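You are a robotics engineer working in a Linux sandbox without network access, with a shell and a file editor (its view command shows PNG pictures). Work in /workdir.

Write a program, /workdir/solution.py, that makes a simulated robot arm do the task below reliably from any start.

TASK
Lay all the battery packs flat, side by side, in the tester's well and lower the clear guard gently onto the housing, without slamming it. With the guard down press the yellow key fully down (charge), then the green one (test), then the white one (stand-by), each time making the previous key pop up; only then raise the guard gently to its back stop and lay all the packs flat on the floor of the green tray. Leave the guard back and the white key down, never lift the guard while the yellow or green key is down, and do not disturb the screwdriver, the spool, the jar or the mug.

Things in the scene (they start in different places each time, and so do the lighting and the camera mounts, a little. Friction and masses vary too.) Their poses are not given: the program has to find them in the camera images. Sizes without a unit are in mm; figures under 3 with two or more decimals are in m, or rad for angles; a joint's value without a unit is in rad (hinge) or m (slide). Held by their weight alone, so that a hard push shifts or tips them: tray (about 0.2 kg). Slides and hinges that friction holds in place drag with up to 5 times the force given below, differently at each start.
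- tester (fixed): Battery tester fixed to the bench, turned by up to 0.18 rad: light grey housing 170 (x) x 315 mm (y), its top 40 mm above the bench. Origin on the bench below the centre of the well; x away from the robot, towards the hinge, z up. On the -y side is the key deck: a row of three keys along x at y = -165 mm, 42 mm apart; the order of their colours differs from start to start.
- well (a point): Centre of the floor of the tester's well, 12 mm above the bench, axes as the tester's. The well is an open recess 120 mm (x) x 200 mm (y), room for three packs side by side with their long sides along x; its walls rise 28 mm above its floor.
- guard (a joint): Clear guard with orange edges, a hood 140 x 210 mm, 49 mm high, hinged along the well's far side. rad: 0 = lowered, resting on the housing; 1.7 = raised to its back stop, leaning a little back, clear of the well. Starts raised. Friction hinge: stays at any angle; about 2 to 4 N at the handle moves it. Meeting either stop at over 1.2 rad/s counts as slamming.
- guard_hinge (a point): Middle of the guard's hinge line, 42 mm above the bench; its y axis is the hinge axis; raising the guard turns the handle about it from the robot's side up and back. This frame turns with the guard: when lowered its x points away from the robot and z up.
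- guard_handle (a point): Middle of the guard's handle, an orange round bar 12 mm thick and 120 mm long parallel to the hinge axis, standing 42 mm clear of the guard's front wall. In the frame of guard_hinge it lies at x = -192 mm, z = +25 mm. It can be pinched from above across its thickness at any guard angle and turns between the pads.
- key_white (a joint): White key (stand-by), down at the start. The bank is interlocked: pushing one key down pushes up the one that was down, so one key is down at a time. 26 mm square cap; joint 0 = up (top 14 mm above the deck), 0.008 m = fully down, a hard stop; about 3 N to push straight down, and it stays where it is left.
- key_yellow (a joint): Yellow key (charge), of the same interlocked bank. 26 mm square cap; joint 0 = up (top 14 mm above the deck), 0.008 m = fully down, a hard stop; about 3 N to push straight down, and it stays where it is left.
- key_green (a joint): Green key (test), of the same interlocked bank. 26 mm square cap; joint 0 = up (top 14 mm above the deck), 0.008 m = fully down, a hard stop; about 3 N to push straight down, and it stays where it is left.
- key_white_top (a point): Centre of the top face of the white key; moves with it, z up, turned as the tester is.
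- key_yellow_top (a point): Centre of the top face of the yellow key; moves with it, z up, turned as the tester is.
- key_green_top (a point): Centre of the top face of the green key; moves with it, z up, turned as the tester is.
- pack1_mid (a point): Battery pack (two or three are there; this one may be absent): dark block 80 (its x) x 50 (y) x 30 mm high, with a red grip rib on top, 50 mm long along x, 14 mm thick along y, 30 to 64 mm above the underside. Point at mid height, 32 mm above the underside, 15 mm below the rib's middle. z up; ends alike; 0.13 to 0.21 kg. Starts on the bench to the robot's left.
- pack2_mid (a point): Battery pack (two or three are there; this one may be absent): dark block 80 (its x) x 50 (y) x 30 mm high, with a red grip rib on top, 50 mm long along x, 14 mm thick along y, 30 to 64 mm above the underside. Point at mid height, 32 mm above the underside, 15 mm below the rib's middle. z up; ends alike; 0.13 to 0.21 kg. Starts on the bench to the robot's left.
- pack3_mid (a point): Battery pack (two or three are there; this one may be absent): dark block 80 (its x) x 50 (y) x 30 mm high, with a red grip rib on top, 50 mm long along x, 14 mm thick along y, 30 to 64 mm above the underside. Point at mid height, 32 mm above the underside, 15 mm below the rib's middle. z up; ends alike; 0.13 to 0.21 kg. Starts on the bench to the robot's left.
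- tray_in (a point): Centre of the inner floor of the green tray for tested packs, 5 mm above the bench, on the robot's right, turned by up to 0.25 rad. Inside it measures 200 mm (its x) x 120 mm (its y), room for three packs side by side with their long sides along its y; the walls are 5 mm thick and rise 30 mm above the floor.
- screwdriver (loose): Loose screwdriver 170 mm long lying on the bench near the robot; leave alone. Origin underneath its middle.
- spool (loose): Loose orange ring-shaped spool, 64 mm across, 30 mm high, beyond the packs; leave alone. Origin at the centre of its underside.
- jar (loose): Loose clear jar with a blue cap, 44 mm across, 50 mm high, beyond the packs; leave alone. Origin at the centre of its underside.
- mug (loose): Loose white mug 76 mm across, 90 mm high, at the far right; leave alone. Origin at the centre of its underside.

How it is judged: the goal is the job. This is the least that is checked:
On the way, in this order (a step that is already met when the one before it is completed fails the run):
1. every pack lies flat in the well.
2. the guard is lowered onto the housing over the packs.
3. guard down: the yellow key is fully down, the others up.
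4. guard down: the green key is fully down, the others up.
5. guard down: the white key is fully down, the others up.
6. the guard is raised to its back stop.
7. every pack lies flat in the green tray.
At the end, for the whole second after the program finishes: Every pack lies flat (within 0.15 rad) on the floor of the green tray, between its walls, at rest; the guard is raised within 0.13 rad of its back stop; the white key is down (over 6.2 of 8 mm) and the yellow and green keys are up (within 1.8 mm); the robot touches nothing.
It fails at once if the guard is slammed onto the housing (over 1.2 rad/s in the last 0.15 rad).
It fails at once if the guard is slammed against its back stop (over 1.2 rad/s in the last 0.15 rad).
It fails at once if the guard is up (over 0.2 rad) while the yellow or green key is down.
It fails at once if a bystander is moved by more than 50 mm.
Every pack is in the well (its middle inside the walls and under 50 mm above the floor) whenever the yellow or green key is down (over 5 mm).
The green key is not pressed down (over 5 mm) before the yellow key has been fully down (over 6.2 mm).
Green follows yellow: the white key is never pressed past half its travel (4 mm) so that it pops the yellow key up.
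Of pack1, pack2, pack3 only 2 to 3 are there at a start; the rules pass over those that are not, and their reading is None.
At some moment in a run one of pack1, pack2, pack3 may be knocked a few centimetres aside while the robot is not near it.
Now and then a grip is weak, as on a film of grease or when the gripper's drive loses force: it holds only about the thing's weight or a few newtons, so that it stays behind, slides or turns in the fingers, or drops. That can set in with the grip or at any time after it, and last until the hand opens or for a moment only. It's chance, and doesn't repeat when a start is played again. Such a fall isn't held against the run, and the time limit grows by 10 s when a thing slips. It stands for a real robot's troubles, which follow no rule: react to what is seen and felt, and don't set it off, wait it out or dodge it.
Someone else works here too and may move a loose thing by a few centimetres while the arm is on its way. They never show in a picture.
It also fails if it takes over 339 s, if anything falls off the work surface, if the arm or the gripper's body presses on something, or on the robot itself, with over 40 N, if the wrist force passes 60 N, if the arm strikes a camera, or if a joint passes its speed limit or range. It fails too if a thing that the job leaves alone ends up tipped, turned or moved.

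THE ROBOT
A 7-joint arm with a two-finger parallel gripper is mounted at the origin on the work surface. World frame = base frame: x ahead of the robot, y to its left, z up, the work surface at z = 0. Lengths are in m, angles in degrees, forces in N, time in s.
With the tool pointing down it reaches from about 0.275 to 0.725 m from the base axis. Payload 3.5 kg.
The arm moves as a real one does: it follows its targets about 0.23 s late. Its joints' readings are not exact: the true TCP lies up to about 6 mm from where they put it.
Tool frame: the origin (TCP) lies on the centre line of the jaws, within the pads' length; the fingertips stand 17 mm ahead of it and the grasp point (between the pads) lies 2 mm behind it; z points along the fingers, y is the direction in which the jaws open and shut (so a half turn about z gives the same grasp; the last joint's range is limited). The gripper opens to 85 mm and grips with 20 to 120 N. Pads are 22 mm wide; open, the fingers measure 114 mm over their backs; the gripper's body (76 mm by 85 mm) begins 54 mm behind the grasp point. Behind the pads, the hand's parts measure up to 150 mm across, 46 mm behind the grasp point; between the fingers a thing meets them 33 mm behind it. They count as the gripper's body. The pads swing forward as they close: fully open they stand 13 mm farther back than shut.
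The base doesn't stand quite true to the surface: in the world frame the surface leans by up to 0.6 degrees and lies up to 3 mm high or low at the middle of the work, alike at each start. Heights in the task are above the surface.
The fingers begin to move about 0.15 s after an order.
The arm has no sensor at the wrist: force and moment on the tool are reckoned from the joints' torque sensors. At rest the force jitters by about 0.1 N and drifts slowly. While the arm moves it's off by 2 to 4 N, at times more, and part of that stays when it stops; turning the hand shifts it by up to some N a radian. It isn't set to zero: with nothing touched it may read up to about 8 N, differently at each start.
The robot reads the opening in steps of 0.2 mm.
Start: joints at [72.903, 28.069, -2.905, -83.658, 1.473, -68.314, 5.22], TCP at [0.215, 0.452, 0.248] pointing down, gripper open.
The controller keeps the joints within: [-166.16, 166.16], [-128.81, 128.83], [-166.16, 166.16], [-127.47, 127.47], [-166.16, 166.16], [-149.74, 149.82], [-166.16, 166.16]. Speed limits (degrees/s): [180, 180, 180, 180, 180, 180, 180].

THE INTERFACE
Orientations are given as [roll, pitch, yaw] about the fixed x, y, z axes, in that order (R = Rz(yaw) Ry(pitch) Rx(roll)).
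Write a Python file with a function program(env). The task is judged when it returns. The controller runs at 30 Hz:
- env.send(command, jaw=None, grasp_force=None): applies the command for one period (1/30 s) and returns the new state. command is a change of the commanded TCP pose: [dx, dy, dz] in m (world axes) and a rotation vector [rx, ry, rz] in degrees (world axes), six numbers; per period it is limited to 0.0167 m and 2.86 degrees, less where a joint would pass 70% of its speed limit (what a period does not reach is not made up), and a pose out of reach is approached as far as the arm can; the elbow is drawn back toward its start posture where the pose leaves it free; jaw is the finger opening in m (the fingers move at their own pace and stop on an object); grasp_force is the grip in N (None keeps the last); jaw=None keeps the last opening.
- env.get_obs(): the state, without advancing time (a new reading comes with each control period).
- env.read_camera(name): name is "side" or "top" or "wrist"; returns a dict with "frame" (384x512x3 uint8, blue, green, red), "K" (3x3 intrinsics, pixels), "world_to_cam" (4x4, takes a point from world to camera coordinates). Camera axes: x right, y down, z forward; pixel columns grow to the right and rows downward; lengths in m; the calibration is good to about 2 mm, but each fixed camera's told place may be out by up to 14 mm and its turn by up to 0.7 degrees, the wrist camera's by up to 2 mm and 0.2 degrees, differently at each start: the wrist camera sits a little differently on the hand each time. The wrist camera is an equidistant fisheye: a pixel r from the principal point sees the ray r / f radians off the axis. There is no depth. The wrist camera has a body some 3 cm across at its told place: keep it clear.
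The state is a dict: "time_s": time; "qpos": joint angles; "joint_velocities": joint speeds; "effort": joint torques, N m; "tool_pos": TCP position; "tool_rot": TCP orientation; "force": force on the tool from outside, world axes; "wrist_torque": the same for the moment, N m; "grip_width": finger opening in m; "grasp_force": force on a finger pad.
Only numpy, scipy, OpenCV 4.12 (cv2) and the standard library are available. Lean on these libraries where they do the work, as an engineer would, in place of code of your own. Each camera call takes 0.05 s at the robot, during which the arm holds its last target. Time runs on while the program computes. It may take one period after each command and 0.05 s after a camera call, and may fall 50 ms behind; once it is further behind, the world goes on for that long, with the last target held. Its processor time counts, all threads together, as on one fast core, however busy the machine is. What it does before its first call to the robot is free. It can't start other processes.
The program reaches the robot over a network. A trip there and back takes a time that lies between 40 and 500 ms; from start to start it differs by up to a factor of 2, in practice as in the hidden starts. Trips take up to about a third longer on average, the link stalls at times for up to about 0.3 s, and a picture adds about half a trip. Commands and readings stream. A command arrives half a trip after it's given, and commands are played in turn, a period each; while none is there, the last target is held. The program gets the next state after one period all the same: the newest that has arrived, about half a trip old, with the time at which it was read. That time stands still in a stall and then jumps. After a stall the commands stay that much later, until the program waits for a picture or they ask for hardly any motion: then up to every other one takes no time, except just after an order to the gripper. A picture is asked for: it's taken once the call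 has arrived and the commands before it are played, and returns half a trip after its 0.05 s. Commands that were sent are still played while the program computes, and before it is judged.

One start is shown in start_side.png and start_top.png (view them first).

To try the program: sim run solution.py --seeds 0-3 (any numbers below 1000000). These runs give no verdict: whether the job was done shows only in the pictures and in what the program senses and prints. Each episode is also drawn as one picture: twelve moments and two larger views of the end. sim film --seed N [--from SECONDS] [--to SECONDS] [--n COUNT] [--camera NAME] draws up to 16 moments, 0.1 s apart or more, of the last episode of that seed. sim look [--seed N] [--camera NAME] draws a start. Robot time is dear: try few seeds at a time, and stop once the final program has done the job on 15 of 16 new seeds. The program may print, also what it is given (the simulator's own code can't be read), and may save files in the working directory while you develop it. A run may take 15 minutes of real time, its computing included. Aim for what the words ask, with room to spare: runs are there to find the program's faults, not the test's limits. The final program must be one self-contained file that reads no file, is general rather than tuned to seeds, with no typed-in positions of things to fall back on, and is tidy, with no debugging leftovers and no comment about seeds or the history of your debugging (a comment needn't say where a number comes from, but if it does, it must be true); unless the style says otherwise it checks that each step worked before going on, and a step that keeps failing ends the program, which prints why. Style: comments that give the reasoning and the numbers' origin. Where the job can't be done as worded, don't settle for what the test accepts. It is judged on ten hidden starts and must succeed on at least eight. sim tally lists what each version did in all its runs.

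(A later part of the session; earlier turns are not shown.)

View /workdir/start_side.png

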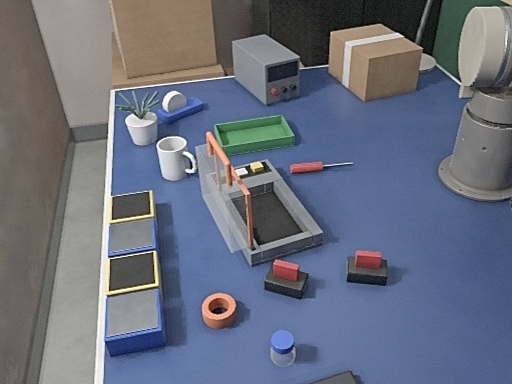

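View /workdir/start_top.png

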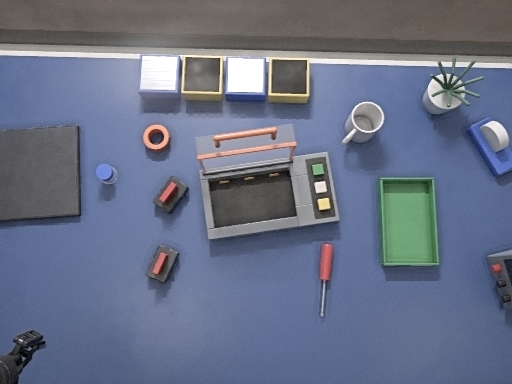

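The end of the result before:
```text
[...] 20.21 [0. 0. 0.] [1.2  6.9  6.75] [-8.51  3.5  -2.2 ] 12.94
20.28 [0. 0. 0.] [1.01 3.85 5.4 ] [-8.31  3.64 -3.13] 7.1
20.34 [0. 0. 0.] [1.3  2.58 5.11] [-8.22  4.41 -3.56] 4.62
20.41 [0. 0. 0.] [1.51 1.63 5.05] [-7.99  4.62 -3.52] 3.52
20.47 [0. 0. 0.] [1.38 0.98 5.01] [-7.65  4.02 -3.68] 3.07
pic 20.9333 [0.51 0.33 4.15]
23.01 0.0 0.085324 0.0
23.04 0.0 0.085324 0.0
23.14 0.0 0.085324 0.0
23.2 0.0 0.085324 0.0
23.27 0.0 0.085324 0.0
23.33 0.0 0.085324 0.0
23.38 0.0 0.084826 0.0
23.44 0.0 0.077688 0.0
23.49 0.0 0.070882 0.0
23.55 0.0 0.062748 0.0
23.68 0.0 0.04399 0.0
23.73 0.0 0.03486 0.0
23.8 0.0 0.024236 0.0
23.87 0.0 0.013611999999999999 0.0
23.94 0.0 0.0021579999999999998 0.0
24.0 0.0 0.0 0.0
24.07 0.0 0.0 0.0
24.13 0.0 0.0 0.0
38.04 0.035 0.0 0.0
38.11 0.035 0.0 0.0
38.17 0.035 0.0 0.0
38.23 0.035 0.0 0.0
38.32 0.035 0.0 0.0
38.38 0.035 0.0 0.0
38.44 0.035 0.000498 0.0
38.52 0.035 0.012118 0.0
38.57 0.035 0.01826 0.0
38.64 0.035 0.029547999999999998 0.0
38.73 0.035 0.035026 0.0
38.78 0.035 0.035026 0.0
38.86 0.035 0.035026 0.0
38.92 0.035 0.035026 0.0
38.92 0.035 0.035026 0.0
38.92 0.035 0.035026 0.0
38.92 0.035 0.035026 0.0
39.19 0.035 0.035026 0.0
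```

```bash
cd /workdir; cat > dev/part1.py <<'E'
"""Battery tester job: load the packs, lower the guard, press the keys, raise the guard, unload.

The top camera only says roughly where things are. The joint readings are out by several mm,
and differently in each posture, so every thing is measured with the wrist camera from close to
where the hand is about to work, and looked at again afterwards to see that the step worked.
The arm is stiff and its readings arrive late, so anything hard is met by creeping (Arm.creep).

Lengths are in m and angles in rad. A pose is a 4x4 matrix. Sizes are those of the task's
description, unless a comment says that they were measured.
"""
import itertools
from dataclasses import dataclass

import cv2
import numpy as np
from scipy.optimize import least_squares
from scipy.spatial.transform import Rotation

DEG = np.pi / 180
UP = np.array([0.0, 0.0, 1.0])

# Boxes are (low corner, high corner) in the thing's own frame, whose origin is on its underside.
BLOCK = ((-0.040, -0.025, 0.0), (0.040, 0.025, 0.030))
RIB = ((-0.025, -0.007, 0.030), (0.025, 0.007, 0.064))
TRAY = ((-0.105, -0.065, 0.0), (0.105, 0.065, 0.035))
WELL = ((-0.060, -0.100, 0.012), (0.060, 0.100, 0.040))
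KEY_CAP = ((-0.013, -0.013, -0.014), (0.013, 0.013, 0.0))
# Measured in wrist pictures: how the housing lies about the well, the dark plate under the
# keys, and the x of the hinge.
HOUSING = ((-0.085, -0.197, 0.0), (0.085, 0.118, 0.040))
KEY_PLATE = ((-0.075, -0.190, 0.040), (0.075, -0.140, 0.0405))
HINGE = np.array([0.075, 0.0, 0.042])
HANDLE = np.array([-0.192, 0.0, 0.025])
HANDLE_RADIUS, HANDLE_HALF = 0.006, 0.060
GUARD_RAISED = 1.7
KEY_XS, KEY_Y, KEY_TOP, KEY_TRAVEL = (-0.042, 0.0, 0.042), -0.165, 0.054, 0.008
TRAY_FLOOR = 0.005


class Failure(Exception):
    """A step kept failing; the message says why."""


# ---------------------------------------------------------------------------------- geometry

def pose(xyz=(0.0, 0.0, 0.0), rotvec=(0.0, 0.0, 0.0)):
    matrix = np.eye(4)
    matrix[:3, :3] = cv2.Rodrigues(np.array(rotvec, float))[0]
    matrix[:3, 3] = xyz
    return matrix


def apply(matrix, points):
    return np.asarray(points, float) @ matrix[:3, :3].T + matrix[:3, 3]


def local(frame, points):
    """World points in the given frame."""
    return (np.asarray(points, float) - frame[:3, 3]) @ frame[:3, :3]


def yaw_of(frame):
    return np.arctan2(frame[1, 0], frame[0, 0])


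def turn_between(a, b):
    """Rotation vector, in world axes, that takes pose a's orientation to pose b's."""
    return Rotation.from_matrix(b[:3, :3] @ a[:3, :3].T).as_rotvec()


def shifted(frame, offset):
    return pose(offset) @ frame


def corners(box):
    return np.array(list(itertools.product(*zip(*box))))


def unit(vector):
    return vector / np.linalg.norm(vector, axis=-1, keepdims=True)


def half_turn(angle):
    """The angle within a quarter turn of zero that is the same for a thing with ends alike."""
    return (angle + np.pi / 2) % np.pi - np.pi / 2


# ------------------------------------------------------------------------------------ vision

class View:
    """One picture with its camera model."""

    def __init__(self, shot, fisheye):
        self.frame = np.asarray(shot["frame"])
        self.bgr = self.frame.astype(np.float32)
        self.focal, self.centre = shot["K"][0][0], np.asarray(shot["K"])[:2, 2]
        self.camera = np.linalg.inv(shot["world_to_cam"])
        self.eye = self.camera[:3, 3]
        self.fisheye = fisheye
        # The hand shows in the wrist picture at most inside this outline (measured, with a margin).
        self.clear = np.ones(self.frame.shape[:2], np.uint8)
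        if fisheye:
            hand = [(70, 384), (105, 285), (175, 222), (425, 222), (512, 275), (512, 384)]
            cv2.fillPoly(self.clear, [np.array(hand)], 0)

    def project(self, points):
        seen = local(self.camera, points)
        if not self.fisheye:
            return self.centre + self.focal * seen[..., :2] / seen[..., 2:]
        radius = np.linalg.norm(seen[..., :2], axis=-1, keepdims=True) + 1e-12
        return self.centre + self.focal * np.arctan2(radius, seen[..., 2:]) * seen[..., :2] / radius

    def rays(self, pixels):
        offset = (np.asarray(pixels, float) - self.centre) / self.focal
        radius = np.linalg.norm(offset, axis=-1, keepdims=True) + 1e-12
        angle = radius if self.fisheye else np.arctan(radius)
        seen = np.concatenate([offset / radius * np.sin(angle), np.cos(angle)], axis=-1)
        return seen @ self.camera[:3, :3].T

    def on_level(self, pixels, height):
        rays = self.rays(pixels)
        return self.eye + rays * (height - self.eye[2]) / rays[..., 2:]

    def colours(self, points):
        return sample(self.bgr, self.project(points))


def sample(image, pixels):
    """Image values at a 2-D array of pixel positions; zero outside the picture."""
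    return cv2.remap(image, pixels.astype(np.float32), None, cv2.INTER_LINEAR)


# Cues: each is higher on the thing than around it. They are ratios or logarithms so that they
# hardly depend on the light; the added constants keep the noise in dark pixels down.

def bright(bgr):
    return 0.5 * np.log(bgr.max(axis=-1) + 20)


def dark(bgr):
    return -bright(bgr)


def warm(bgr):
    """Grey or orange against the blue bench."""
    return (bgr[..., 2] - bgr[..., 0]) / (bgr[..., 2] + bgr[..., 0] + 40)


def green(bgr):
    return 2 * (bgr[..., 1] - np.maximum(bgr[..., 0], bgr[..., 2])) / (bgr[..., 1] + 40)


def red(bgr):
    return (bgr[..., 2] - bgr[..., 1]) / (bgr[..., 2] + bgr[..., 1] + 40)


def hue_mask(view, low, high):
    """Saturated pixels with a hue between low and high degrees (red is 0)."""
    hue, saturation, value = cv2.split(cv2.cvtColor(cv2.GaussianBlur(view.bgr, (3, 3), 0), cv2.COLOR_BGR2HSV))
    return (((hue - low) % 360 < high - low) & (saturation > 0.3) & (value > 40)).astype(np.uint8)


def match_plan(view, image, height, layers, around, span, yaws):
    """Rough pose of a thing and its match (-1..1), by laying its plan over the rectified image.

    The plan is painted from layers of (box, value) and lies at the given height; it is tried at
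    each yaw, everywhere within span of the point around.
    """
    cell, border = 0.003, 0.012
    low, high = np.array(layers[0][0])[:, :2] + [[-border], [border]]
    xs, ys = (np.arange(a, b, cell) for a, b in zip(low, high))
    plan = np.zeros((len(xs), len(ys)), np.float32)
    for (box_low, box_high), value in layers:
        plan[np.ix_((xs > box_low[0]) & (xs < box_high[0]), (ys > box_low[1]) & (ys < box_high[1]))] = value
    xs, ys = (np.arange(a - span, b + span, cell) for a, b in zip(low, high))
    grid = np.stack(np.meshgrid(xs, ys, [height], indexing="ij"), axis=-1)[:, :, 0]
    found = []
    for yaw in yaws:
        frame = pose((around[0], around[1], 0.0), yaw * UP)
        pixels = view.project(apply(frame, grid))
        rectified, clear = sample(image, pixels), sample(view.clear, pixels) > 0
        rectified[~clear] = rectified[clear].mean()
        _, match, _, (column, row) = cv2.minMaxLoc(cv2.matchTemplate(rectified, plan, cv2.TM_CCOEFF_NORMED))
        found.append((frame @ pose((row * cell - span, column * cell - span, 0.0)), match))
    return max(found, key=lambda item: item[1])


def box_edges(box, eye):
    """The edges (start, end, a point inside) that make up a box's outline seen from eye."""
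    box = np.array(box)
    faces_eye = np.array([eye < box[0], eye > box[1]])
    edges = []
    for along, first, second in ((0, 1, 2), (1, 2, 0), (2, 0, 1)):
        for i, j in itertools.product((0, 1), repeat=2):
            if faces_eye[i, first] != faces_eye[j, second]:
                ends = box.copy()
                ends[:, first], ends[:, second] = box[i, first], box[j, second]
                edges.append((ends[0], ends[1], box.mean(axis=0)))
    return edges


def trace_edges(view, frame, cue, edges, reach):
    """Look across model edges, up to reach pixels either way, for where the cue falls most.

    Returns the model points for which an edge showed, the pixels where it did, and the normals.
    """
    points, ahead, inside = [], [], []
    for start, end, middle in edges:
        count = max(2, int(np.linalg.norm(end - start) / 0.004))
        along = start + np.outer((np.arange(count) + 1) / (count + 1), end - start)
        points.append(along)
        ahead.append(along + 1e-3 * unit(end - start))
        inside.append(along + 1e-3 * unit(middle - along))
    points = np.vstack(points)
    pixels, ahead, inside = (view.project(apply(frame, np.vstack(p))) for p in (points, ahead, inside))
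    tangents = unit(ahead - pixels)
    normals = tangents[:, ::-1] * (1, -1)
    normals *= np.sign(np.sum(normals * (pixels - inside), axis=1, keepdims=True))
    steps = np.arange(-reach - 2, reach + 2.1, 0.5)
    lines = pixels[:, None] + steps[:, None] * normals[:, None]
    profiles = sum(sample(view.bgr, lines + side * tangents[:, None]) for side in (-1, 0, 1)) / 3
    values, clear = cue(profiles), sample(view.clear, lines)
    falls = (values[:, 2:-6] - values[:, 6:-2]) * clear[:, :-8] * clear[:, 8:]
    # A cue is not linear in colour, so the edge is finally put at the centre of the colour change.
    window = falls.argmax(axis=1)[:, None] + np.arange(9)
    colours = np.take_along_axis(profiles, window[..., None], axis=1)
    change = np.einsum("nkc,nc->nk", np.diff(colours, axis=1), colours[:, -1] - colours[:, 0])
    weights = np.maximum(change, 0) ** 2 + 1e-9
    offsets = np.sum(weights * (steps[window[:, :-1]] + 0.25), axis=1) / weights.sum(axis=1)
    shown = falls.max(axis=1) > 0.07
    return points[shown], (pixels + offsets[:, None] * normals)[shown], normals[shown]


def refine(guess, sigma, misfit):
    """The pose near guess that makes misfit(pose), in pixels, small; outliers count little.

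    sigma is how far guess may be out along and about its own axes; 0 holds that freedom.
    """
    sigma = np.array(sigma, float)
    free = sigma > 0

    def moved(x):
        change = np.zeros(6)
        change[free] = x * sigma[free]
        return guess @ pose(change[:3], change[3:])

    def residuals(x):
        errors = misfit(moved(x))
        return np.r_[np.sign(errors) * np.sqrt(np.log1p(errors ** 2)), x]

    return moved(least_squares(residuals, np.zeros(free.sum()), method="lm", ftol=1e-4, max_nfev=200).x)


def fit_outline(view, outline, guess, sigma, reaches=(10, 5, 3)):
    """Fit a thing's pose to its edges; returns it with the number of edge points that agree.

    outline(eye) lists (cue, edges) for an eye in the thing's frame.
    """
    frame, agreeing = guess, 0
    for reach in reaches:
        traced = [trace_edges(view, frame, cue, edges, reach) for cue, edges in outline(local(frame, view.eye))]
        points, pixels, normals = (np.vstack(part) for part in zip(*traced))
        if len(points) == 0:
            return guess, 0

        def misfit(trial):
            return np.sum((view.project(apply(trial, points)) - pixels) * normals, axis=1)

        # Early rounds are more tolerant, so that a poor guess is not held by a few wrong edges.
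        frame = refine(guess, sigma, lambda trial: misfit(trial) * 3 / reach)
        agreeing = int(np.sum(np.abs(misfit(frame)) < 1.2))
    return frame, agreeing


def tester_outline(eye):
    rim = ((*WELL[0][:2], WELL[1][2] - 1e-4), WELL[1])
    return [(warm, box_edges(HOUSING, eye)), (dark, box_edges(KEY_PLATE, eye) + box_edges(rim, eye))]


def tray_outline(eye):
    return [(green, box_edges(TRAY, eye))]


def key_outline(eye):
    """Only the edges of the cap's top move when the key does."""
    return [(bright, [edge for edge in box_edges(KEY_CAP, eye) if edge[0][2] == 0])]


def handle_outline(eye):
    """The bar's two sides and its ends, which pictures show to be half spheres beyond its 120 mm."""
    axis, middle = np.array([0.0, 1.0, 0.0]), np.zeros(3)
    side = HANDLE_RADIUS * unit(np.cross(axis, eye))
    edges = []
    for sign in (-1, 1):
        end = sign * HANDLE_HALF * axis
        edges.append((sign * side - end, sign * side + end, middle))
        tip = sign * HANDLE_RADIUS * unit(np.cross(eye - end, side))
        arc = [end + np.cos(a) * tip + np.sin(a) * side for a in np.linspace(-1.2, 1.2, 7)]
        edges += [(a, b, end) for a, b in zip(arc, arc[1:])]
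    return [(red, edges)]


def match_tester(view, around, span, yaws):
    """In the red channel the housing is lighter than both the bench and the well."""
    layers = [(HOUSING, 1.0), (WELL, -0.5), (KEY_PLATE, 0.0)]
    layers += [(np.add(KEY_CAP, (x, KEY_Y, 0.0)), 1.0) for x in KEY_XS]
    return match_plan(view, np.log(view.bgr[..., 2] + 20), HOUSING[1][2], layers, around, span, yaws)


def match_tray(view, around, span, yaws):
    image = (green(view.bgr) > 0.1).astype(np.float32)
    return match_plan(view, image, TRAY[1][2], [(TRAY, 1.0)], around, span, yaws)


def handle_pose(tester, angle):
    """The handle's middle, with the tester's axes, at a guard angle."""
    return tester @ pose(apply(pose(HINGE, (0.0, angle, 0.0)), HANDLE))


def guard_angle(tester, handle_point):
    x, _, z = local(tester, handle_point) - HINGE
    return np.arctan2(z, -x) - np.arctan2(HANDLE[2], -HANDLE[0])


def rib_blobs(view):
    """Outlines, in pixels, of the red patches."""
    contours, _ = cv2.findContours(hue_mask(view, -40, 7), cv2.RETR_EXTERNAL, cv2.CHAIN_APPROX_NONE)
    return [contour[:, 0].astype(float) for contour in contours if cv2.contourArea(contour) > 40]


def outline_distance(view, points, pixels):
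    """How far outside the outline of a convex set of points each pixel lies, in pixels."""
    rays = view.rays(pixels)
    middle = unit(rays.mean(axis=0))
    across = unit(np.cross(middle, (1.0, 0.0, 0.0)))
    towards = points - view.eye
    flat = towards @ np.c_[across, np.cross(middle, across)] / (towards @ middle)[:, None]
    hull = towards[cv2.convexHull(flat.astype(np.float32), returnPoints=False)[:, 0]]
    normals = unit(np.cross(np.roll(hull, -1, axis=0), hull))
    return view.focal * (rays @ normals.T).max(axis=1)


def rib_outline(eye):
    return [(red, box_edges(RIB, eye))]
E
cat > dev/t1.py <<'E'
import pickle,sys,time,glob
sys.path.insert(0,'dev')
from part1 import *
np.set_printoptions(precision=1,suppress=True,linewidth=200)
def show(T): return str(T[:3,3]*1000)+str(Rotation.from_matrix(T[:3,:3]).as_euler('xyz',degrees=True).round(2))
for f in sorted(glob.glob('data/starts/*')):
    v=View(pickle.load(open(f,'rb'))['top'],False); t=time.time()
    T,m=match_tester(v,(0.5,0),0.4,np.linspace(-.2,.2,9)); Y,m2=match_tray(v,(0.5,0),0.5,np.linspace(-.3,.3,9))
    s=''
    for b in rib_blobs(v):
        P=v.on_level(b,0.05); (c,wh,a)=cv2.minAreaRect((P[:,:2]*1000).astype(np.float32)); s+=f' ({c[0]:.0f},{c[1]:.0f}|{max(wh):.0f}x{min(wh):.0f})'
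    print(show(T),round(m,2),show(Y),round(m2,2),round(time.time()-t,2),s)
log,pics=pickle.load(open('data/p1.pkl','rb'))
V={p[0]:View(p[2],p[1]=='wrist') for p in pics}
T0,m=match_tester(V['top'],(0.5,0),0.4,np.linspace(-.2,.2,9))
T0,m=match_tester(V['well'],T0[:3,3],0.04,yaw_of(T0)+np.linspace(-.08,.08,7)); print(show(T0),m)
S=[.01,.01,.01,.02,.02,.03]
for n in ['well','well2','keys','keys2','handle']:
    t=time.time(); v=V[n]; T,k=fit_outline(v,tester_outline,T0,S); print(n,show(T),k,time.time()-t)
    for cue,edges in tester_outline(local(T,v.eye)):
        for e in edges:
            p,px,nr=trace_edges(v,T,cue,[e],3)
            if len(p)>3: print('    ',cue.__name__,e[0]*1000,e[1]*1000,len(p),np.percentile(np.sum((px-v.project(apply(T,p)))*nr,1),[25,50,75]).round(2))
    print('  keys',[ (round(local(T,r[0][:3,3])[2]*1000,1),r[1]) for r in [fit_outline(v,key_outline,T@pose((x,KEY_Y,KEY_TOP-.004)),[0,0,.01,0,0,0],(6,3)) for x in KEY_XS]])
    if n=='handle':
        H,k=fit_outline(v,handle_outline,handle_pose(T,1.7),[.01,.01,.01,.01,0,.02]); print('handle',show(H),k,local(T,H[:3,3])*1000,local(T,handle_pose(T,1.7)[:3,3])*1000)
Y,m=match_tray(V['tray'],(0.45,-.32),.05,np.linspace(-.3,.3,9)); print(show(Y),m); Y,k=fit_outline(V['tray'],tray_outline,Y,S); print(show(Y),k)
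for n in ['packs','pack','well','well2']:
    v=V[n]
    for b in rib_blobs(v):
        c=v.on_level(b,0.05).mean(0); t=time.time()
        for yaw in [0,.7,-.7]:
          G=pose((c[0],c[1],0),yaw*UP)
          P=refine(G,[.02,.02,0,0,0,1],lambda T: outline_distance(v,apply(T,corners(RIB)),b[::2])/2)
          e=outline_distance(v,apply(P,corners(RIB)),b)
          P2,k=fit_outline(v,rib_outline,P,[.01,.01,.01,0,0,.1],(3,3))
          print(n,show(P),e.mean().round(2),e.std().round(2),show(P2),k,round(time.time()-t,3))
E
python3 dev/t1.py
```

```text
[567.2  41.9   0. ][0.  0.  5.7] 0.81 [288.  336.7   0. ][  0.    0.  -17.2] 1.0 0.52  (419,-538|22x21) (411,230|56x27) (431,-163|82x27) (459,373|57x32) (564,257|58x28)
[585.5  20.6   0. ][ 0.   0.  -5.7] 0.79 [258.7 465.1   0. ][  0.    0.  -17.2] 1.0 0.54  (417,-521|19x16) (417,250|49x22) (423,-139|83x25) (558,268|53x25)
[575.9  45.6   0. ][ 0.   0.  -5.7] 0.75 [304.3 460.4   0. ][  0.    0.  -17.2] 1.0 0.55  (423,-530|20x20) (398,251|53x27) (417,-133|87x26) (441,378|54x31) (568,257|60x23)
[568.5  61.5   0. ][ 0.   0.  -5.7] 0.77 [ 712.3 -190.2    0. ][  0.    0.  -17.2] 1.0 0.55  (435,-510|21x16) (412,272|53x26) (426,-142|79x25) (459,398|55x30) (578,277|53x27)
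[578.6  44.8   0. ][ 0.   0.  -8.6] 0.78 [321.8 486.4   0. ][  0.    0.  -17.2] 1.0 0.56  (423,-526|19x17) (425,266|51x23) (434,-138|84x28) (500,381|54x30)
[558.5  10.9   0. ][0.  0.  2.9] 0.75 [259.8 458.5   0. ][  0.    0.  -17.2] 1.0 0.54  (421,-541|22x18) (410,261|52x26) (429,-163|88x28) (580,231|50x24)
[585.   46.8   0. ][ 0.   0.  -8.6] 0.78 [316.3 478.7   0. ][  0.    0.  -17.2] 1.0 0.4  (417,-513|18x16) (407,247|54x27) (414,-139|81x23) (482,407|54x32) (576,251|53x23)
[581.6  42.1   0. ][ 0.   0.  -5.7] 0.75 [281.  -81.9   0. ][  0.    0.  -17.2] 1.0 0.45  (403,261|51x24) (413,-522|19x16) (412,-134|81x23) (586,272|55x25)
[572.6  45.7   0. ][ 0.   0.  -8.6] 0.81 [290.9 508.5   0. ][  0.    0.  -17.2] 1.0 0.44  (423,-513|19x18) (404,276|52x26) (416,-142|82x25) (571,269|56x27)
[557.4  26.2   0. ][ 0.   0.  -2.9] 0.8 [ 351.5 -138.3    0. ][  0.    0.  -17.2] 1.0 0.4  (405,-520|19x18) (416,240|54x28) (416,-141|83x25) (468,375|58x29)
[582.   47.3   0. ][ 0.   0.  -8.6] 0.69 [268.5 405.5   0. ][  0.    0.  -17.2] 1.0 0.39  (423,273|51x25) (419,-135|80x24) (448,392|55x27)
[542.8  28.9   0. ][ 0.   0.  -8.6] 0.79 [274.9 416.1   0. ][  0.    0.  -17.2] 1.0 0.39  (407,-530|19x16) (396,258|56x28) (402,-165|82x26) (434,410|58x28) (569,244|56x30)
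[569.2  38.5   0. ][0.  0.  2.9] 0.79 [308.2 412.1   0. ][  0.    0.  -17.2] 1.0 0.45  (406,239|56x26) (410,-540|20x19) (404,-154|81x25) (468,374|57x34) (535,232|58x26)
[587.9  36.7   0. ][ 0.   0.  -2.9] 0.81 [296.4 475.4   0. ][  0.    0.  -17.2] 1.0 0.53  (422,259|44x17) (430,-520|19x16) (432,-141|83x27) (492,411|43x13) (578,268|51x20)
[569.5  28.6   0. ][ 0.   0.  -2.9] 0.82 [262. 486.   0.][  0.    0.  -17.2] 1.0 0.53  (405,-512|19x14) (400,281|46x18) (411,-135|84x28) (476,407|48x22) (537,265|50x24) (682,311|35x27)
[588.  44.   0.][0.  0.  5.7] 0.79 [320.2 471.2   0. ][  0.    0.  -17.2] 1.0 0.54  (416,247|47x24) (430,-521|19x14) (432,-141|82x25) (572,252|50x27)
[574.  62.   0.][0. 0. 0.] 0.82 [294.7 510.5   0. ][  0.    0.  -17.2] 1.0 0.53  (411,-504|21x17) (419,279|52x26) (407,-128|82x26) (444,406|54x30) (541,290|59x26)
[587.9  44.4   0. ][ 0.   0.  -5.7] 0.79 [530.  509.9   0. ][  0.    0.  -17.2] 1.0 0.41  (431,-528|20x17) (429,239|50x23) (428,-160|85x27) (592,243|55x21)
[581.6  35.6   0. ][0.  0.  8.6] 0.72 [257.  409.1   0. ][  0.    0.  -17.2] 1.0 0.42  (421,-518|22x19) (424,-136|84x26) (483,417|56x31) (543,254|57x26)
[569.1  19.6   0. ][ 0.   0.  -2.9] 0.82 [287.8 478.1   0. ][  0.    0.  -17.2] 1.0 0.43  (420,-534|19x16) (409,261|53x26) (429,-149|84x23) (580,241|52x27)
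[588.  46.   0.][0. 0. 0.] 0.6921532154083252
well [589.   43.9  -0.6][ 0.  -0.3 -0.8] 443 0.046071767807006836
     warm [ -85. -197.   40.] [  85. -197.   40.] 42 [0.  0.2 0.4]
     warm [-85. 118.  40.] [ 85. 118.  40.] 42 [-0.5 -0.4 -0.2]
     warm [ -85. -197.   40.] [-85. 118.  40.] 78 [-0.3 -0.1  0. ]
     warm [  85. -197.   40.] [ 85. 118.  40.] 19 [-0.1 -0.   0.1]
     dark [ -75.  -190.    40.5] [  75.  -190.    40.5] 37 [-0.2 -0.1  0.1]
     dark [ -75. -140.   40.] [  75. -140.   40.] 37 [-0.2 -0.   0.1]
     dark [ -75. -190.   40.] [ -75. -140.   40.] 12 [-1.1 -1.  -0.9]
     dark [  75.  -190.    40.5] [  75.  -140.    40.5] 12 [-0.7 -0.6 -0.6]
     dark [ -60. -100.   40.] [  60. -100.   40.] 30 [-0.2 -0.1 -0. ]
     dark [-60. 100.  40.] [ 60. 100.  40.] 30 [0.6 0.7 0.8]
     dark [ -60.  -100.    39.9] [-60.  100.   39.9] 50 [0.1 0.3 0.5]
     dark [  60. -100.   40.] [ 60. 100.  40.] 50 [-0.1  0.1  0.3]
  keys [(np.float64(52.5), 12), (np.float64(52.6), 12), (np.float64(45.1), 12)]
well2 [588.8  43.7  -0.7][-0.  -0.5 -0.9] 337 0.053106069564819336
     warm [ -85. -197.   40.] [  85. -197.   40.] 42 [0.  0.1 0.4]
     warm [-85. 118.  40.] [ 85. 118.  40.] 42 [-0.7 -0.6 -0.5]
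     warm [ -85. -197.   40.] [-85. 118.  40.] 7 [-0.6 -0.5 -0.3]
     warm [  85. -197.   40.] [ 85. 118.  40.] 18 [0.1 0.2 0.3]
     dark [ -75.  -190.    40.5] [  75.  -190.    40.5] 37 [-0.4 -0.2  0.1]
     dark [ -75. -140.   40.] [  75. -140.   40.] 35 [-0.1  0.1  0.3]
     dark [ -75.  -190.    40.5] [ -75.  -140.    40.5] 8 [-1.5 -1.4 -1.3]
     dark [  75.  -190.    40.5] [  75.  -140.    40.5] 12 [-0.7 -0.5 -0.5]
     dark [ -60. -100.   40.] [  60. -100.   40.] 30 [-0.2 -0.2 -0.1]
     dark [-60. 100.  40.] [ 60. 100.  40.] 30 [0.5 0.8 0.9]
     dark [ -60. -100.   40.] [-60. 100.  40.] 50 [0.4 0.6 0.8]
     dark [  60. -100.   40.] [ 60. 100.  40.] 50 [0.1 0.3 0.5]
  keys [(np.float64(52.7), 18), (np.float64(52.6), 12), (np.float64(45.2), 12)]
keys [591.5  43.2  -2.1][ 0.1 -0.2 -0.7] 196 0.04762768745422363
     warm [ -85. -197.   40.] [  85. -197.   40.] 42 [-0.1  0.1  0.2]
     warm [ -85. -197.   40.] [-85. 118.  40.] 23 [0.  0.1 0.2]
     warm [  85. -197.   40.] [ 85. 118.  40.] 22 [-0.1  0.1  0.2]
     dark [ -75.  -190.    40.5] [  75.  -190.    40.5] 37 [0.  0.1 0.3]
     dark [ -75. -140.   40.] [  75. -140.   40.] 37 [-0.   0.1  0.2]
     dark [ -75.  -190.    40.5] [ -75.  -140.    40.5] 12 [-0.9 -0.7 -0.6]
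     dark [  75.  -190.    40.5] [  75.  -140.    40.5] 12 [-0.5 -0.4 -0.4]
  keys [(np.float64(49.7), 18), (np.float64(52.1), 12), (np.float64(45.4), 12)]
keys2 [591.1  45.5  12.8][ 5.6 -0.  -0.7] 157 0.047859907150268555
     warm [ -85. -197.    0.] [  85. -197.    0.] 31 [-0.6 -0.5 -0.4]
     warm [  85. -197.   40.] [ 85. 118.  40.] 25 [-0.6  0.5  1.5]
     warm [  85. -197.    0.] [  85. -197.   40.] 10 [0.1 0.3 0.5]
     dark [ -75. -190.   40.] [  75. -190.   40.] 37 [-0.1  0.   0.2]
     dark [ -75.  -140.    40.5] [  75.  -140.    40.5] 37 [-0.3 -0.2 -0.1]
     dark [ -75.  -190.    40.5] [ -75.  -140.    40.5] 12 [-0.2  0.2  0.8]
     dark [  75.  -190.    40.5] [  75.  -140.    40.5] 12 [-0.5  0.2  0.5]
  keys [(np.float64(55.6), 12), (np.float64(55.8), 16), (np.float64(46.6), 12)]
handle [590.7  43.4  -2.2][-0.6 -4.2 -0.2] 310 0.05172991752624512
     warm [ -85. -197.   40.] [  85. -197.   40.] 29 [-0.1 -0.   0.1]
     warm [  85. -197.    0.] [ 85. 118.   0.] 17 [-3.6  0.8  0.9]
     warm [ -85. -197.   40.] [-85. 118.  40.] 45 [-0.1  0.2  0.3]
     warm [ 85. 118.   0.] [ 85. 118.  40.] 4 [1.9 2.2 2.6]
     dark [ -75.  -190.    40.5] [  75.  -190.    40.5] 37 [-0.3 -0.   0.2]
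     dark [ -75. -140.   40.] [  75. -140.   40.] 37 [-0.4 -0.3 -0.1]
     dark [  75. -190.   40.] [  75. -140.   40.] 12 [1.3 1.5 1.6]
     dark [ -75.  -190.    40.5] [ -75.  -140.    40.5] 12 [-0.5 -0.4 -0.4]
     dark [ -60. -100.   40.] [  60. -100.   40.] 30 [-0.9 -0.1  0.2]
     dark [-60. 100.  40.] [ 60. 100.  40.] 30 [-0.4  0.6  1.4]
     dark [  60.  -100.    39.9] [ 60.  100.   39.9] 50 [-1.3 -0.6 -0.3]
     dark [ -60. -100.   40.] [-60. 100.  40.] 50 [-0.3 -0.2 -0.1]
  keys [(np.float64(49.8), 12), (np.float64(47.6), 12), (np.float64(38.9), 12)]
handle [701.2  40.2 232.3][-0.6 -4.2 -0.8] 52 [127.3  -5.3 225.8] [124.5  -0.  229.2]
[ 466.7 -343.8    0. ][0.  0.  8.6] 0.9232398867607117
[ 466.6 -345.1   -3.4][ 0.2 -0.6  9.2] 168
packs [430.3 263.9   0. ][ 0.   0.  21.9] 0.08 0.55 [430.  263.6  -3.8][ 0.   0.  21.3] 28 0.029
packs [430.3 263.9   0. ][ 0.   0.  21.9] 0.08 0.55 [430.  263.5  -4. ][ 0.   0.  21.4] 28 0.064
packs [430.3 263.9   0. ][ 0.   0.  21.9] 0.08 0.55 [430.  263.6  -3.8][ 0.   0.  21.3] 28 0.114
packs [456.5 393.5   0. ][ 0.   0.  13.3] -0.01 0.5 [456.5 395.2  -7.5][ 0.   0.  15.2] 33 0.042
packs [456.5 393.5   0. ][ 0.   0.  13.4] -0.01 0.5 [456.5 395.3  -7.6][ 0.   0.  15.2] 33 0.073
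packs [456.5 393.5   0. ][ 0.   0.  13.3] -0.01 0.5 [456.4 395.2  -7.5][ 0.   0.  15.2] 33 0.13
packs [553.8 275.3   0. ][ 0.  0. 18.] 0.18 0.67 [556.6 274.4  -6. ][ 0.   0.  17.6] 44 0.032
packs [553.8 275.3   0. ][ 0.  0. 18.] 0.18 0.67 [556.6 274.4  -6. ][ 0.   0.  17.6] 44 0.077
packs [553.8 275.3   0. ][ 0.   0.  17.9] 0.18 0.67 [556.6 274.4  -6. ][ 0.   0.  17.6] 44 0.149
pack [430.2 263.3   0. ][ 0.   0.  22.4] -0.43 0.59 [429.7 262.6  -3.6][ 0.   0.  22.2] 25 0.042
pack [430.2 263.3   0. ][ 0.   0.  22.5] -0.43 0.59 [429.7 262.6  -3.6][ 0.   0.  22.1] 25 0.077
pack [430.2 263.3   0. ][ 0.   0.  22.4] -0.43 0.58 [429.7 262.6  -3.7][ 0.   0.  22.2] 25 0.142
pack [456.7 392.6   0. ][ 0.   0.  13.4] 0.05 0.75 [456.7 394.2  -3.2][ 0.   0.  14.2] 33 0.031
pack [456.7 392.6   0. ][ 0.   0.  13.4] 0.05 0.75 [456.7 394.5  -4.7][ 0.   0.  13.4] 34 0.063
pack [456.7 392.6   0. ][ 0.   0.  13.4] 0.05 0.75 [456.7 394.2  -3.6][ 0.  0. 14.] 34 0.116
pack [553.7 274.7   0. ][ 0.   0.  17.9] 0.04 0.77 [556.7 274.2  -4.4][ 0.   0.  17.4] 45 0.041
pack [553.7 274.7   0. ][ 0.   0.  17.9] 0.04 0.77 [556.7 274.2  -4.4][ 0.   0.  17.4] 45 0.073
pack [553.7 274.7   0. ][ 0.   0.  17.9] 0.04 0.77 [556.7 274.2  -4.5][ 0.   0.  17.4] 45 0.162
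well [431.9 260.5   0. ][ 0.   0.  22.9] -1.12 0.47 [429.4 266.6  -6.4][ 0.   0.  22.6] 46 0.038
well [431.7 260.4   0. ][ 0.   0.  24.1] -1.12 0.52 [429.5 266.5  -6.3][ 0.   0.  22.7] 46 0.085
well [431.9 260.8   0. ][ 0.   0.  19.9] -1.12 0.55 [429.5 266.5  -6.1][ 0.   0.  22.4] 46 0.139
well [ 440.9 -130.9    0. ][ 0.   0.  14.9] -2.86 3.33 [ 440.9 -130.9    0. ][ 0.   0.  14.9] 0 0.029
well [ 440.9 -130.9    0. ][ 0.  0. 15.] -2.85 3.34 [ 440.9 -130.9    0. ][ 0.  0. 15.] 0 0.058
well [ 441.3 -130.5    0. ][  0.    0.  -29.8] -3.19 3.0 [ 441.3 -130.5    0. ][  0.    0.  -29.8] 0 0.078
well [460.1 376.    0. ][ 0.   0.  67.3] -2.47 4.22 [458.  374.9  -0.6][ 0.   0.  64.3] 5 0.08
well [460.  375.7   0. ][ 0.   0.  67.8] -2.41 4.23 [457.9 374.4  -0.8][ 0.   0.  64.9] 5 0.145
well [467.2 346.5   0. ][ 0.   0.  -7.1] -1.4 2.7 [466.4 345.1  -1.2][ 0.   0.  -5.4] 4 0.201
well [555.4 272.    0. ][ 0.   0.  19.5] -0.53 0.6 [556.6 278.9  -6. ][ 0.   0.  18.8] 43 0.03
well [555.2 272.    0. ][ 0.   0.  20.1] -0.51 0.61 [556.5 278.5  -5.7][ 0.  0. 19.] 44 0.057
well [555.4 272.    0. ][ 0.   0.  19.5] -0.53 0.6 [556.6 278.9  -6.1][ 0.   0.  18.9] 44 0.101
well [698.3 274.7   0. ][ 0.   0.  50.3] -2.34 2.21 [693.  277.1  -7.2][ 0.   0.  49.2] 11 0.054
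well [688.8 264.7   0. ][ 0.   0.  50.5] -2.41 2.15 [690.8 274.7  -4.9][ 0.   0.  50.4] 9 0.103
well [670.1 277.8   0. ][  0.    0.  -41.4] -0.54 3.13 [665.  278.   -2.8][  0.    0.  -44.4] 3 0.163
well [684.3 222.    0. ][   0.     0.  -176.7] -0.29 1.76 [684.1 225.4   2.3][  0.    0.  179.7] 4 0.058
well [686.5 235.7   0. ][ 0.   0.  41.6] -0.67 3.18 [690.7 233.7   1.8][ 0.   0.  38.7] 9 0.117
well [667.6 213.9   0. ][   0.     0.  -129.2] 0.58 3.29 [667.9 214.4   0.6][   0.    0. -128.] 3 0.19
well2 [ 415.7 -125.8    0. ][ 0.   0.  61.9] 1.22 4.2 [ 415.7 -125.8    0. ][ 0.   0.  61.9] 0 0.096
well2 [ 405.5 -120.5    0. ][ 0.   0.  53.5] -2.91 1.93 [ 405.5 -120.5    0. ][ 0.   0.  53.5] 0 0.153
well2 [ 421.3 -102.3    0. ][  0.    0.  -38.6] 1.92 4.06 [ 421.3 -102.3    0. ][  0.    0.  -38.6] 0 0.225
well2 [432.7 258.5   0. ][ 0.   0.  29.1] -1.75 1.19 [429.1 265.4  -4.7][ 0.   0.  22.4] 46 0.071
well2 [432.5 258.3   0. ][ 0.   0.  32.2] -1.68 1.32 [429.1 265.4  -4.8][ 0.   0.  22.4] 46 0.11
well2 [432.7 258.5   0. ][ 0.   0.  28.9] -1.75 1.18 [429.1 265.4  -4.8][ 0.   0.  22.4] 46 0.209
well2 [ 456.5 -153.8    0. ][   0.     0.  -100.8] -0.73 3.14 [ 456.5 -153.8    0. ][   0.     0.  -100.8] 0 0.059
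well2 [ 456.5 -138.4    0. ][ 0.   0.  59.2] -1.39 3.07 [ 456.5 -138.4    0. ][ 0.   0.  59.2] 0 0.101
well2 [ 465.4 -120.5    0. ][   0.     0.  -106.1] -1.8 3.18 [ 465.4 -120.5    0. ][   0.     0.  -106.1] 0 0.142
well2 [555.5 271.5   0. ][ 0.   0.  18.5] -0.84 0.52 [555.8 280.3  -7.5][ 0.   0.  19.3] 39 0.046
well2 [555.5 271.6   0. ][ 0.   0.  18.6] -0.84 0.52 [555.8 280.4  -7.6][ 0.   0.  19.1] 39 0.091
well2 [555.5 271.5   0. ][ 0.   0.  18.5] -0.84 0.52 [555.8 280.3  -7.5][ 0.   0.  19.4] 39 0.151
well2 [679.7 252.9   0. ][  0.    0.  122.6] -0.66 2.93 [684.1 257.   -3.4][  0.   0. 123.] 7 0.064
well2 [697.9 262.2   0. ][ 0.   0.  54.9] -1.31 2.61 [700.8 266.3  -6.4][ 0.  0. 55.] 6 0.106
well2 [671.5 254.7   0. ][  0.    0.  -38.1] 0.44 2.86 [673.5 256.9   2.8][  0.    0.  -42.6] 5 0.179
well2 [690.4 231.6   0. ][ 0.   0.  46.3] -1.44 2.94 [696.  233.    5.1][ 0.   0.  41.8] 10 0.061
well2 [690.4 231.6   0. ][ 0.   0.  46.4] -1.42 2.94 [695.8 234.4   6.3][ 0.   0.  39.3] 10 0.118
well2 [690.4 231.6   0. ][   0.     0.  -133.5] -1.37 2.95 [696.3 233.1   5.3][   0.    0. -138.] 10 0.183
well2 [ 711.6 -104.5    0. ][  0.    0.  -21.8] -0.97 6.72 [ 707.5 -107.6  -18.5][  0.    0.  -41.6] 17 0.073
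well2 [ 710.9 -102.6    0. ][  0.    0.  -60.8] -0.66 6.11 [ 721.9 -115.9  -14.8][  0.    0.  -42.4] 35 0.133
well2 [ 711.  -102.9    0. ][  0.    0.  -61.1] -0.64 6.13 [ 723.8 -117.7  -14.5][  0.    0.  -42.1] 35 0.192
```

```bash
cd /workdir; cat > dev/t2.py <<'E'
import pickle,sys,time,glob
sys.path.insert(0,'dev')
from part1 import *
np.set_printoptions(precision=1,suppress=True,linewidth=200)
def show(T): return str(T[:3,3]*1000)+str(Rotation.from_matrix(T[:3,:3]).as_euler('xyz',degrees=True).round(1))
log,pics=pickle.load(open('data/p1.pkl','rb'))
V={p[0]:View(p[2],p[1]=='wrist') for p in pics}
def shr(b,d): return np.array(b)+[[d,d,0],[-d,-d,-d]]
for c in [(0.43,0.263,22),(0.4565,0.394,14),(0.556,0.275,18)]:
  for n in ['packs','pack','well','well2']:
    v=V[n]; G=pose((c[0],c[1],0),c[2]*DEG*UP); s=n
    for d in [0,.0004]:
        P,k=fit_outline(v,lambda e:[(red,box_edges(shr(RIB,d),e))],G,[.01,.01,.01,0,0,.1],(6,3,3)); s+=' | '+show(P)+str(k)
    P,k=fit_outline(v,lambda e:[(red,box_edges(shr(RIB,d),e)),(dark,box_edges(shr(BLOCK,d),e))],P,[.01,.01,.01,0,0,.1],(2,2)); s+=' | '+show(P)+str(k)
    print(s)
# hue statistics
for f in sorted(glob.glob('data/starts/*'))[:20]:
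    v=View(pickle.load(open(f,'rb'))['top'],False)
    h,s,val=cv2.split(cv2.cvtColor(cv2.GaussianBlur(v.bgr,(3,3),0),cv2.COLOR_BGR2HSV)); h=(h+180)%360-180
    m=(s>.35)&(val>80)&(abs(h)<40); print(np.histogram(h[m],np.arange(-30,34,3))[0])
for n in ['packs','well','well2','handle']:
    v=V[n]
    h,s,val=cv2.split(cv2.cvtColor(cv2.GaussianBlur(v.bgr,(3,3),0),cv2.COLOR_BGR2HSV)); h=(h+180)%360-180
    m=(s>.35)&(val>50)&(abs(h)<40); print(n,np.histogram(h[m],np.arange(-30,34,3))[0])
print(np.arange(-30,34,3))
E
python3 dev/t2.py
```

```text
packs | [430.  263.6  -3.2][ 0.   0.  21.5]28 | [429.8 265.4   4.2][ 0.   0.  21.5]28 | [432.  260.2 -18.7][ 0.   0.  21.6]67
pack | [429.6 262.5  -3.9][ 0.   0.  22.1]25 | [429.5 264.2   3.9][ 0.   0.  21.9]24 | [431.3 261.9 -10.4][ 0.   0.  22.1]66
well | [429.4 266.6  -6.3][ 0.   0.  22.5]46 | [430.9 262.7  -0.9][ 0.   0.  22.4]46 | [430.1 264.9  -3.7][ 0.   0.  22.2]101
well2 | [428.8 265.8  -5.3][ 0.   0.  21.8]45 | [430.9 262.1  -0.8][ 0.   0.  21.7]45 | [430.4 263.3  -1.7][ 0.   0.  22.3]90
packs | [456.4 395.3  -7.7][ 0.   0.  15.1]33 | [456.  394.   -1.3][ 0.   0.  14.8]34 | [456.2 394.8  -5.4][ 0.  0. 13.]96
pack | [456.8 394.   -2.8][ 0.   0.  14.1]36 | [456.2 392.4   1.1][ 0.   0.  13.6]34 | [456.3 393.1  -1.6][ 0.   0.  12.9]91
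well | [458.  392.9  -1.6][ 0.   0.  17.2]17 | [457.9 392.6  -2. ][ 0.  0. 17.]17 | [457.1 395.   -2. ][ 0.   0.  12.4]59
well2 | [456.5 394.    0. ][ 0.  0. 14.]0 | [456.5 394.    0. ][ 0.  0. 14.]0 | [457.  392.9   0.1][ 0.   0.  13.2]30
packs | [556.6 274.4  -5.9][ 0.   0.  17.6]44 | [554.  275.7   0.3][ 0.   0.  17.8]44 | [555.6 275.3  -4. ][ 0.   0.  18.2]93
pack | [556.8 274.2  -4.6][ 0.   0.  17.4]45 | [553.8 275.1   0.7][ 0.   0.  17.4]44 | [555.6 274.8  -3.2][ 0.   0.  18.3]96
well | [556.6 278.8  -6. ][ 0.   0.  18.8]42 | [555.6 274.4  -0.4][ 0.   0.  18.7]43 | [556.1 277.   -3.8][ 0.   0.  18.7]96
well2 | [555.8 280.6  -7.7][ 0.   0.  19.2]39 | [555.7 276.7  -3.3][ 0.   0.  18.9]39 | [556.5 281.3  -9. ][ 0.   0.  18.4]115
[  2   2   9  18  12  24  37  47  75 170 662   1   3  14  40 229 199 344 243  10   0]
[  3   6  12  16  19  34  69 121 241  68   3   3  14  54 149   5   0   0   0   0   0]
[  4  13  25  11  21  21  47  49 121 622   9   7  14  28  91 106   0   0   0   0   0]
[  0   0   4   6   9  16  74 146 355 255   5   8  27  80 178   0   0   0   0   0   0]
[  4   4  14  13  19  22  28  46  80 302 192   6   4  15  39 255  90   0   0   0   0]
[  0   3   6   9  18  20  31  35  69 286 146   6  25  40 109 126   0   0   0   0   0]
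[  0   0   1   4   8  11  22  25  68 341 358   1   8  17  47 214 100   0   0   0   0]
[  8   1   8  12  23  23  26  50  74 242 185   7  26  59 311   6   0   0   0   0   0]
[  0   1   2   4  22  15  24  43  73 235 236   5  19  27  99 111  13   0   0   0   0]
[  0   4   5  11  19  26  33  41  72 311 265   2  14  36 221  16   0   0   0   0   0]
[  0   2   5   7  20  17  60 103 231 261   8   9  21  76  76   0   0   0   0   0   0]
[  1   4   5   8  11  17  34  41  72 212 546   5  17  41 281 116   0   0   0   0   0]
[  3   4   7   7  12  15  27  46  68 321 371   7  21  67 290  10   0   0   0   0   0]
[  1   3   7   9  15  26  51 114 175 184   4   3   9  18  27 158   0   0   0   0   0]
[  0   3   8   9  27  51  77 125 231 218   7  12  20  84 191   0   0   0   0   0   0]
[  0   0   3   5  13  19  28  36  67 164 228   7  11  30  84 324   0   0   0   0   0]
[  0   5   7  15  19  26  26  47  80 271 420   5   8  23  74 157   7   0   0   0   0]
[  0   1   5   7  14  16  30  37  75 276  94   6  10  21  59 255   0   0   0   0   0]
[  3   8  11  11  21  21  36  49  79 454  92   7  17  41 172  57   0   0   0   0   0]
[  0   0   0   0   6  16  46  76 205 347   2   3   9  24  42 114  14   0   0   0   0]
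packs [   4    9   17   51  108  169  319  703 1117 1214    0   14   30   60   30    0    0    0    0    1    0]
well [  15   25   29   64  198  291  280  374  785 1259   51   79  117  200  290  218  254  345   13    0    0]
well2 [   8   19   45  324  329  249  266  310  523 1158   54   74  229  313  340  281  156  245  392   57   17]
handle [  35   46  139  217  202  101  127  160  362   17    8   20   50  178  314 2496 1761  235   46    6    0]
[-30 -27 -24 -21 -18 -15 -12  -9  -6  -3   0   3   6   9  12  15  18  21  24  27  30  33]
```

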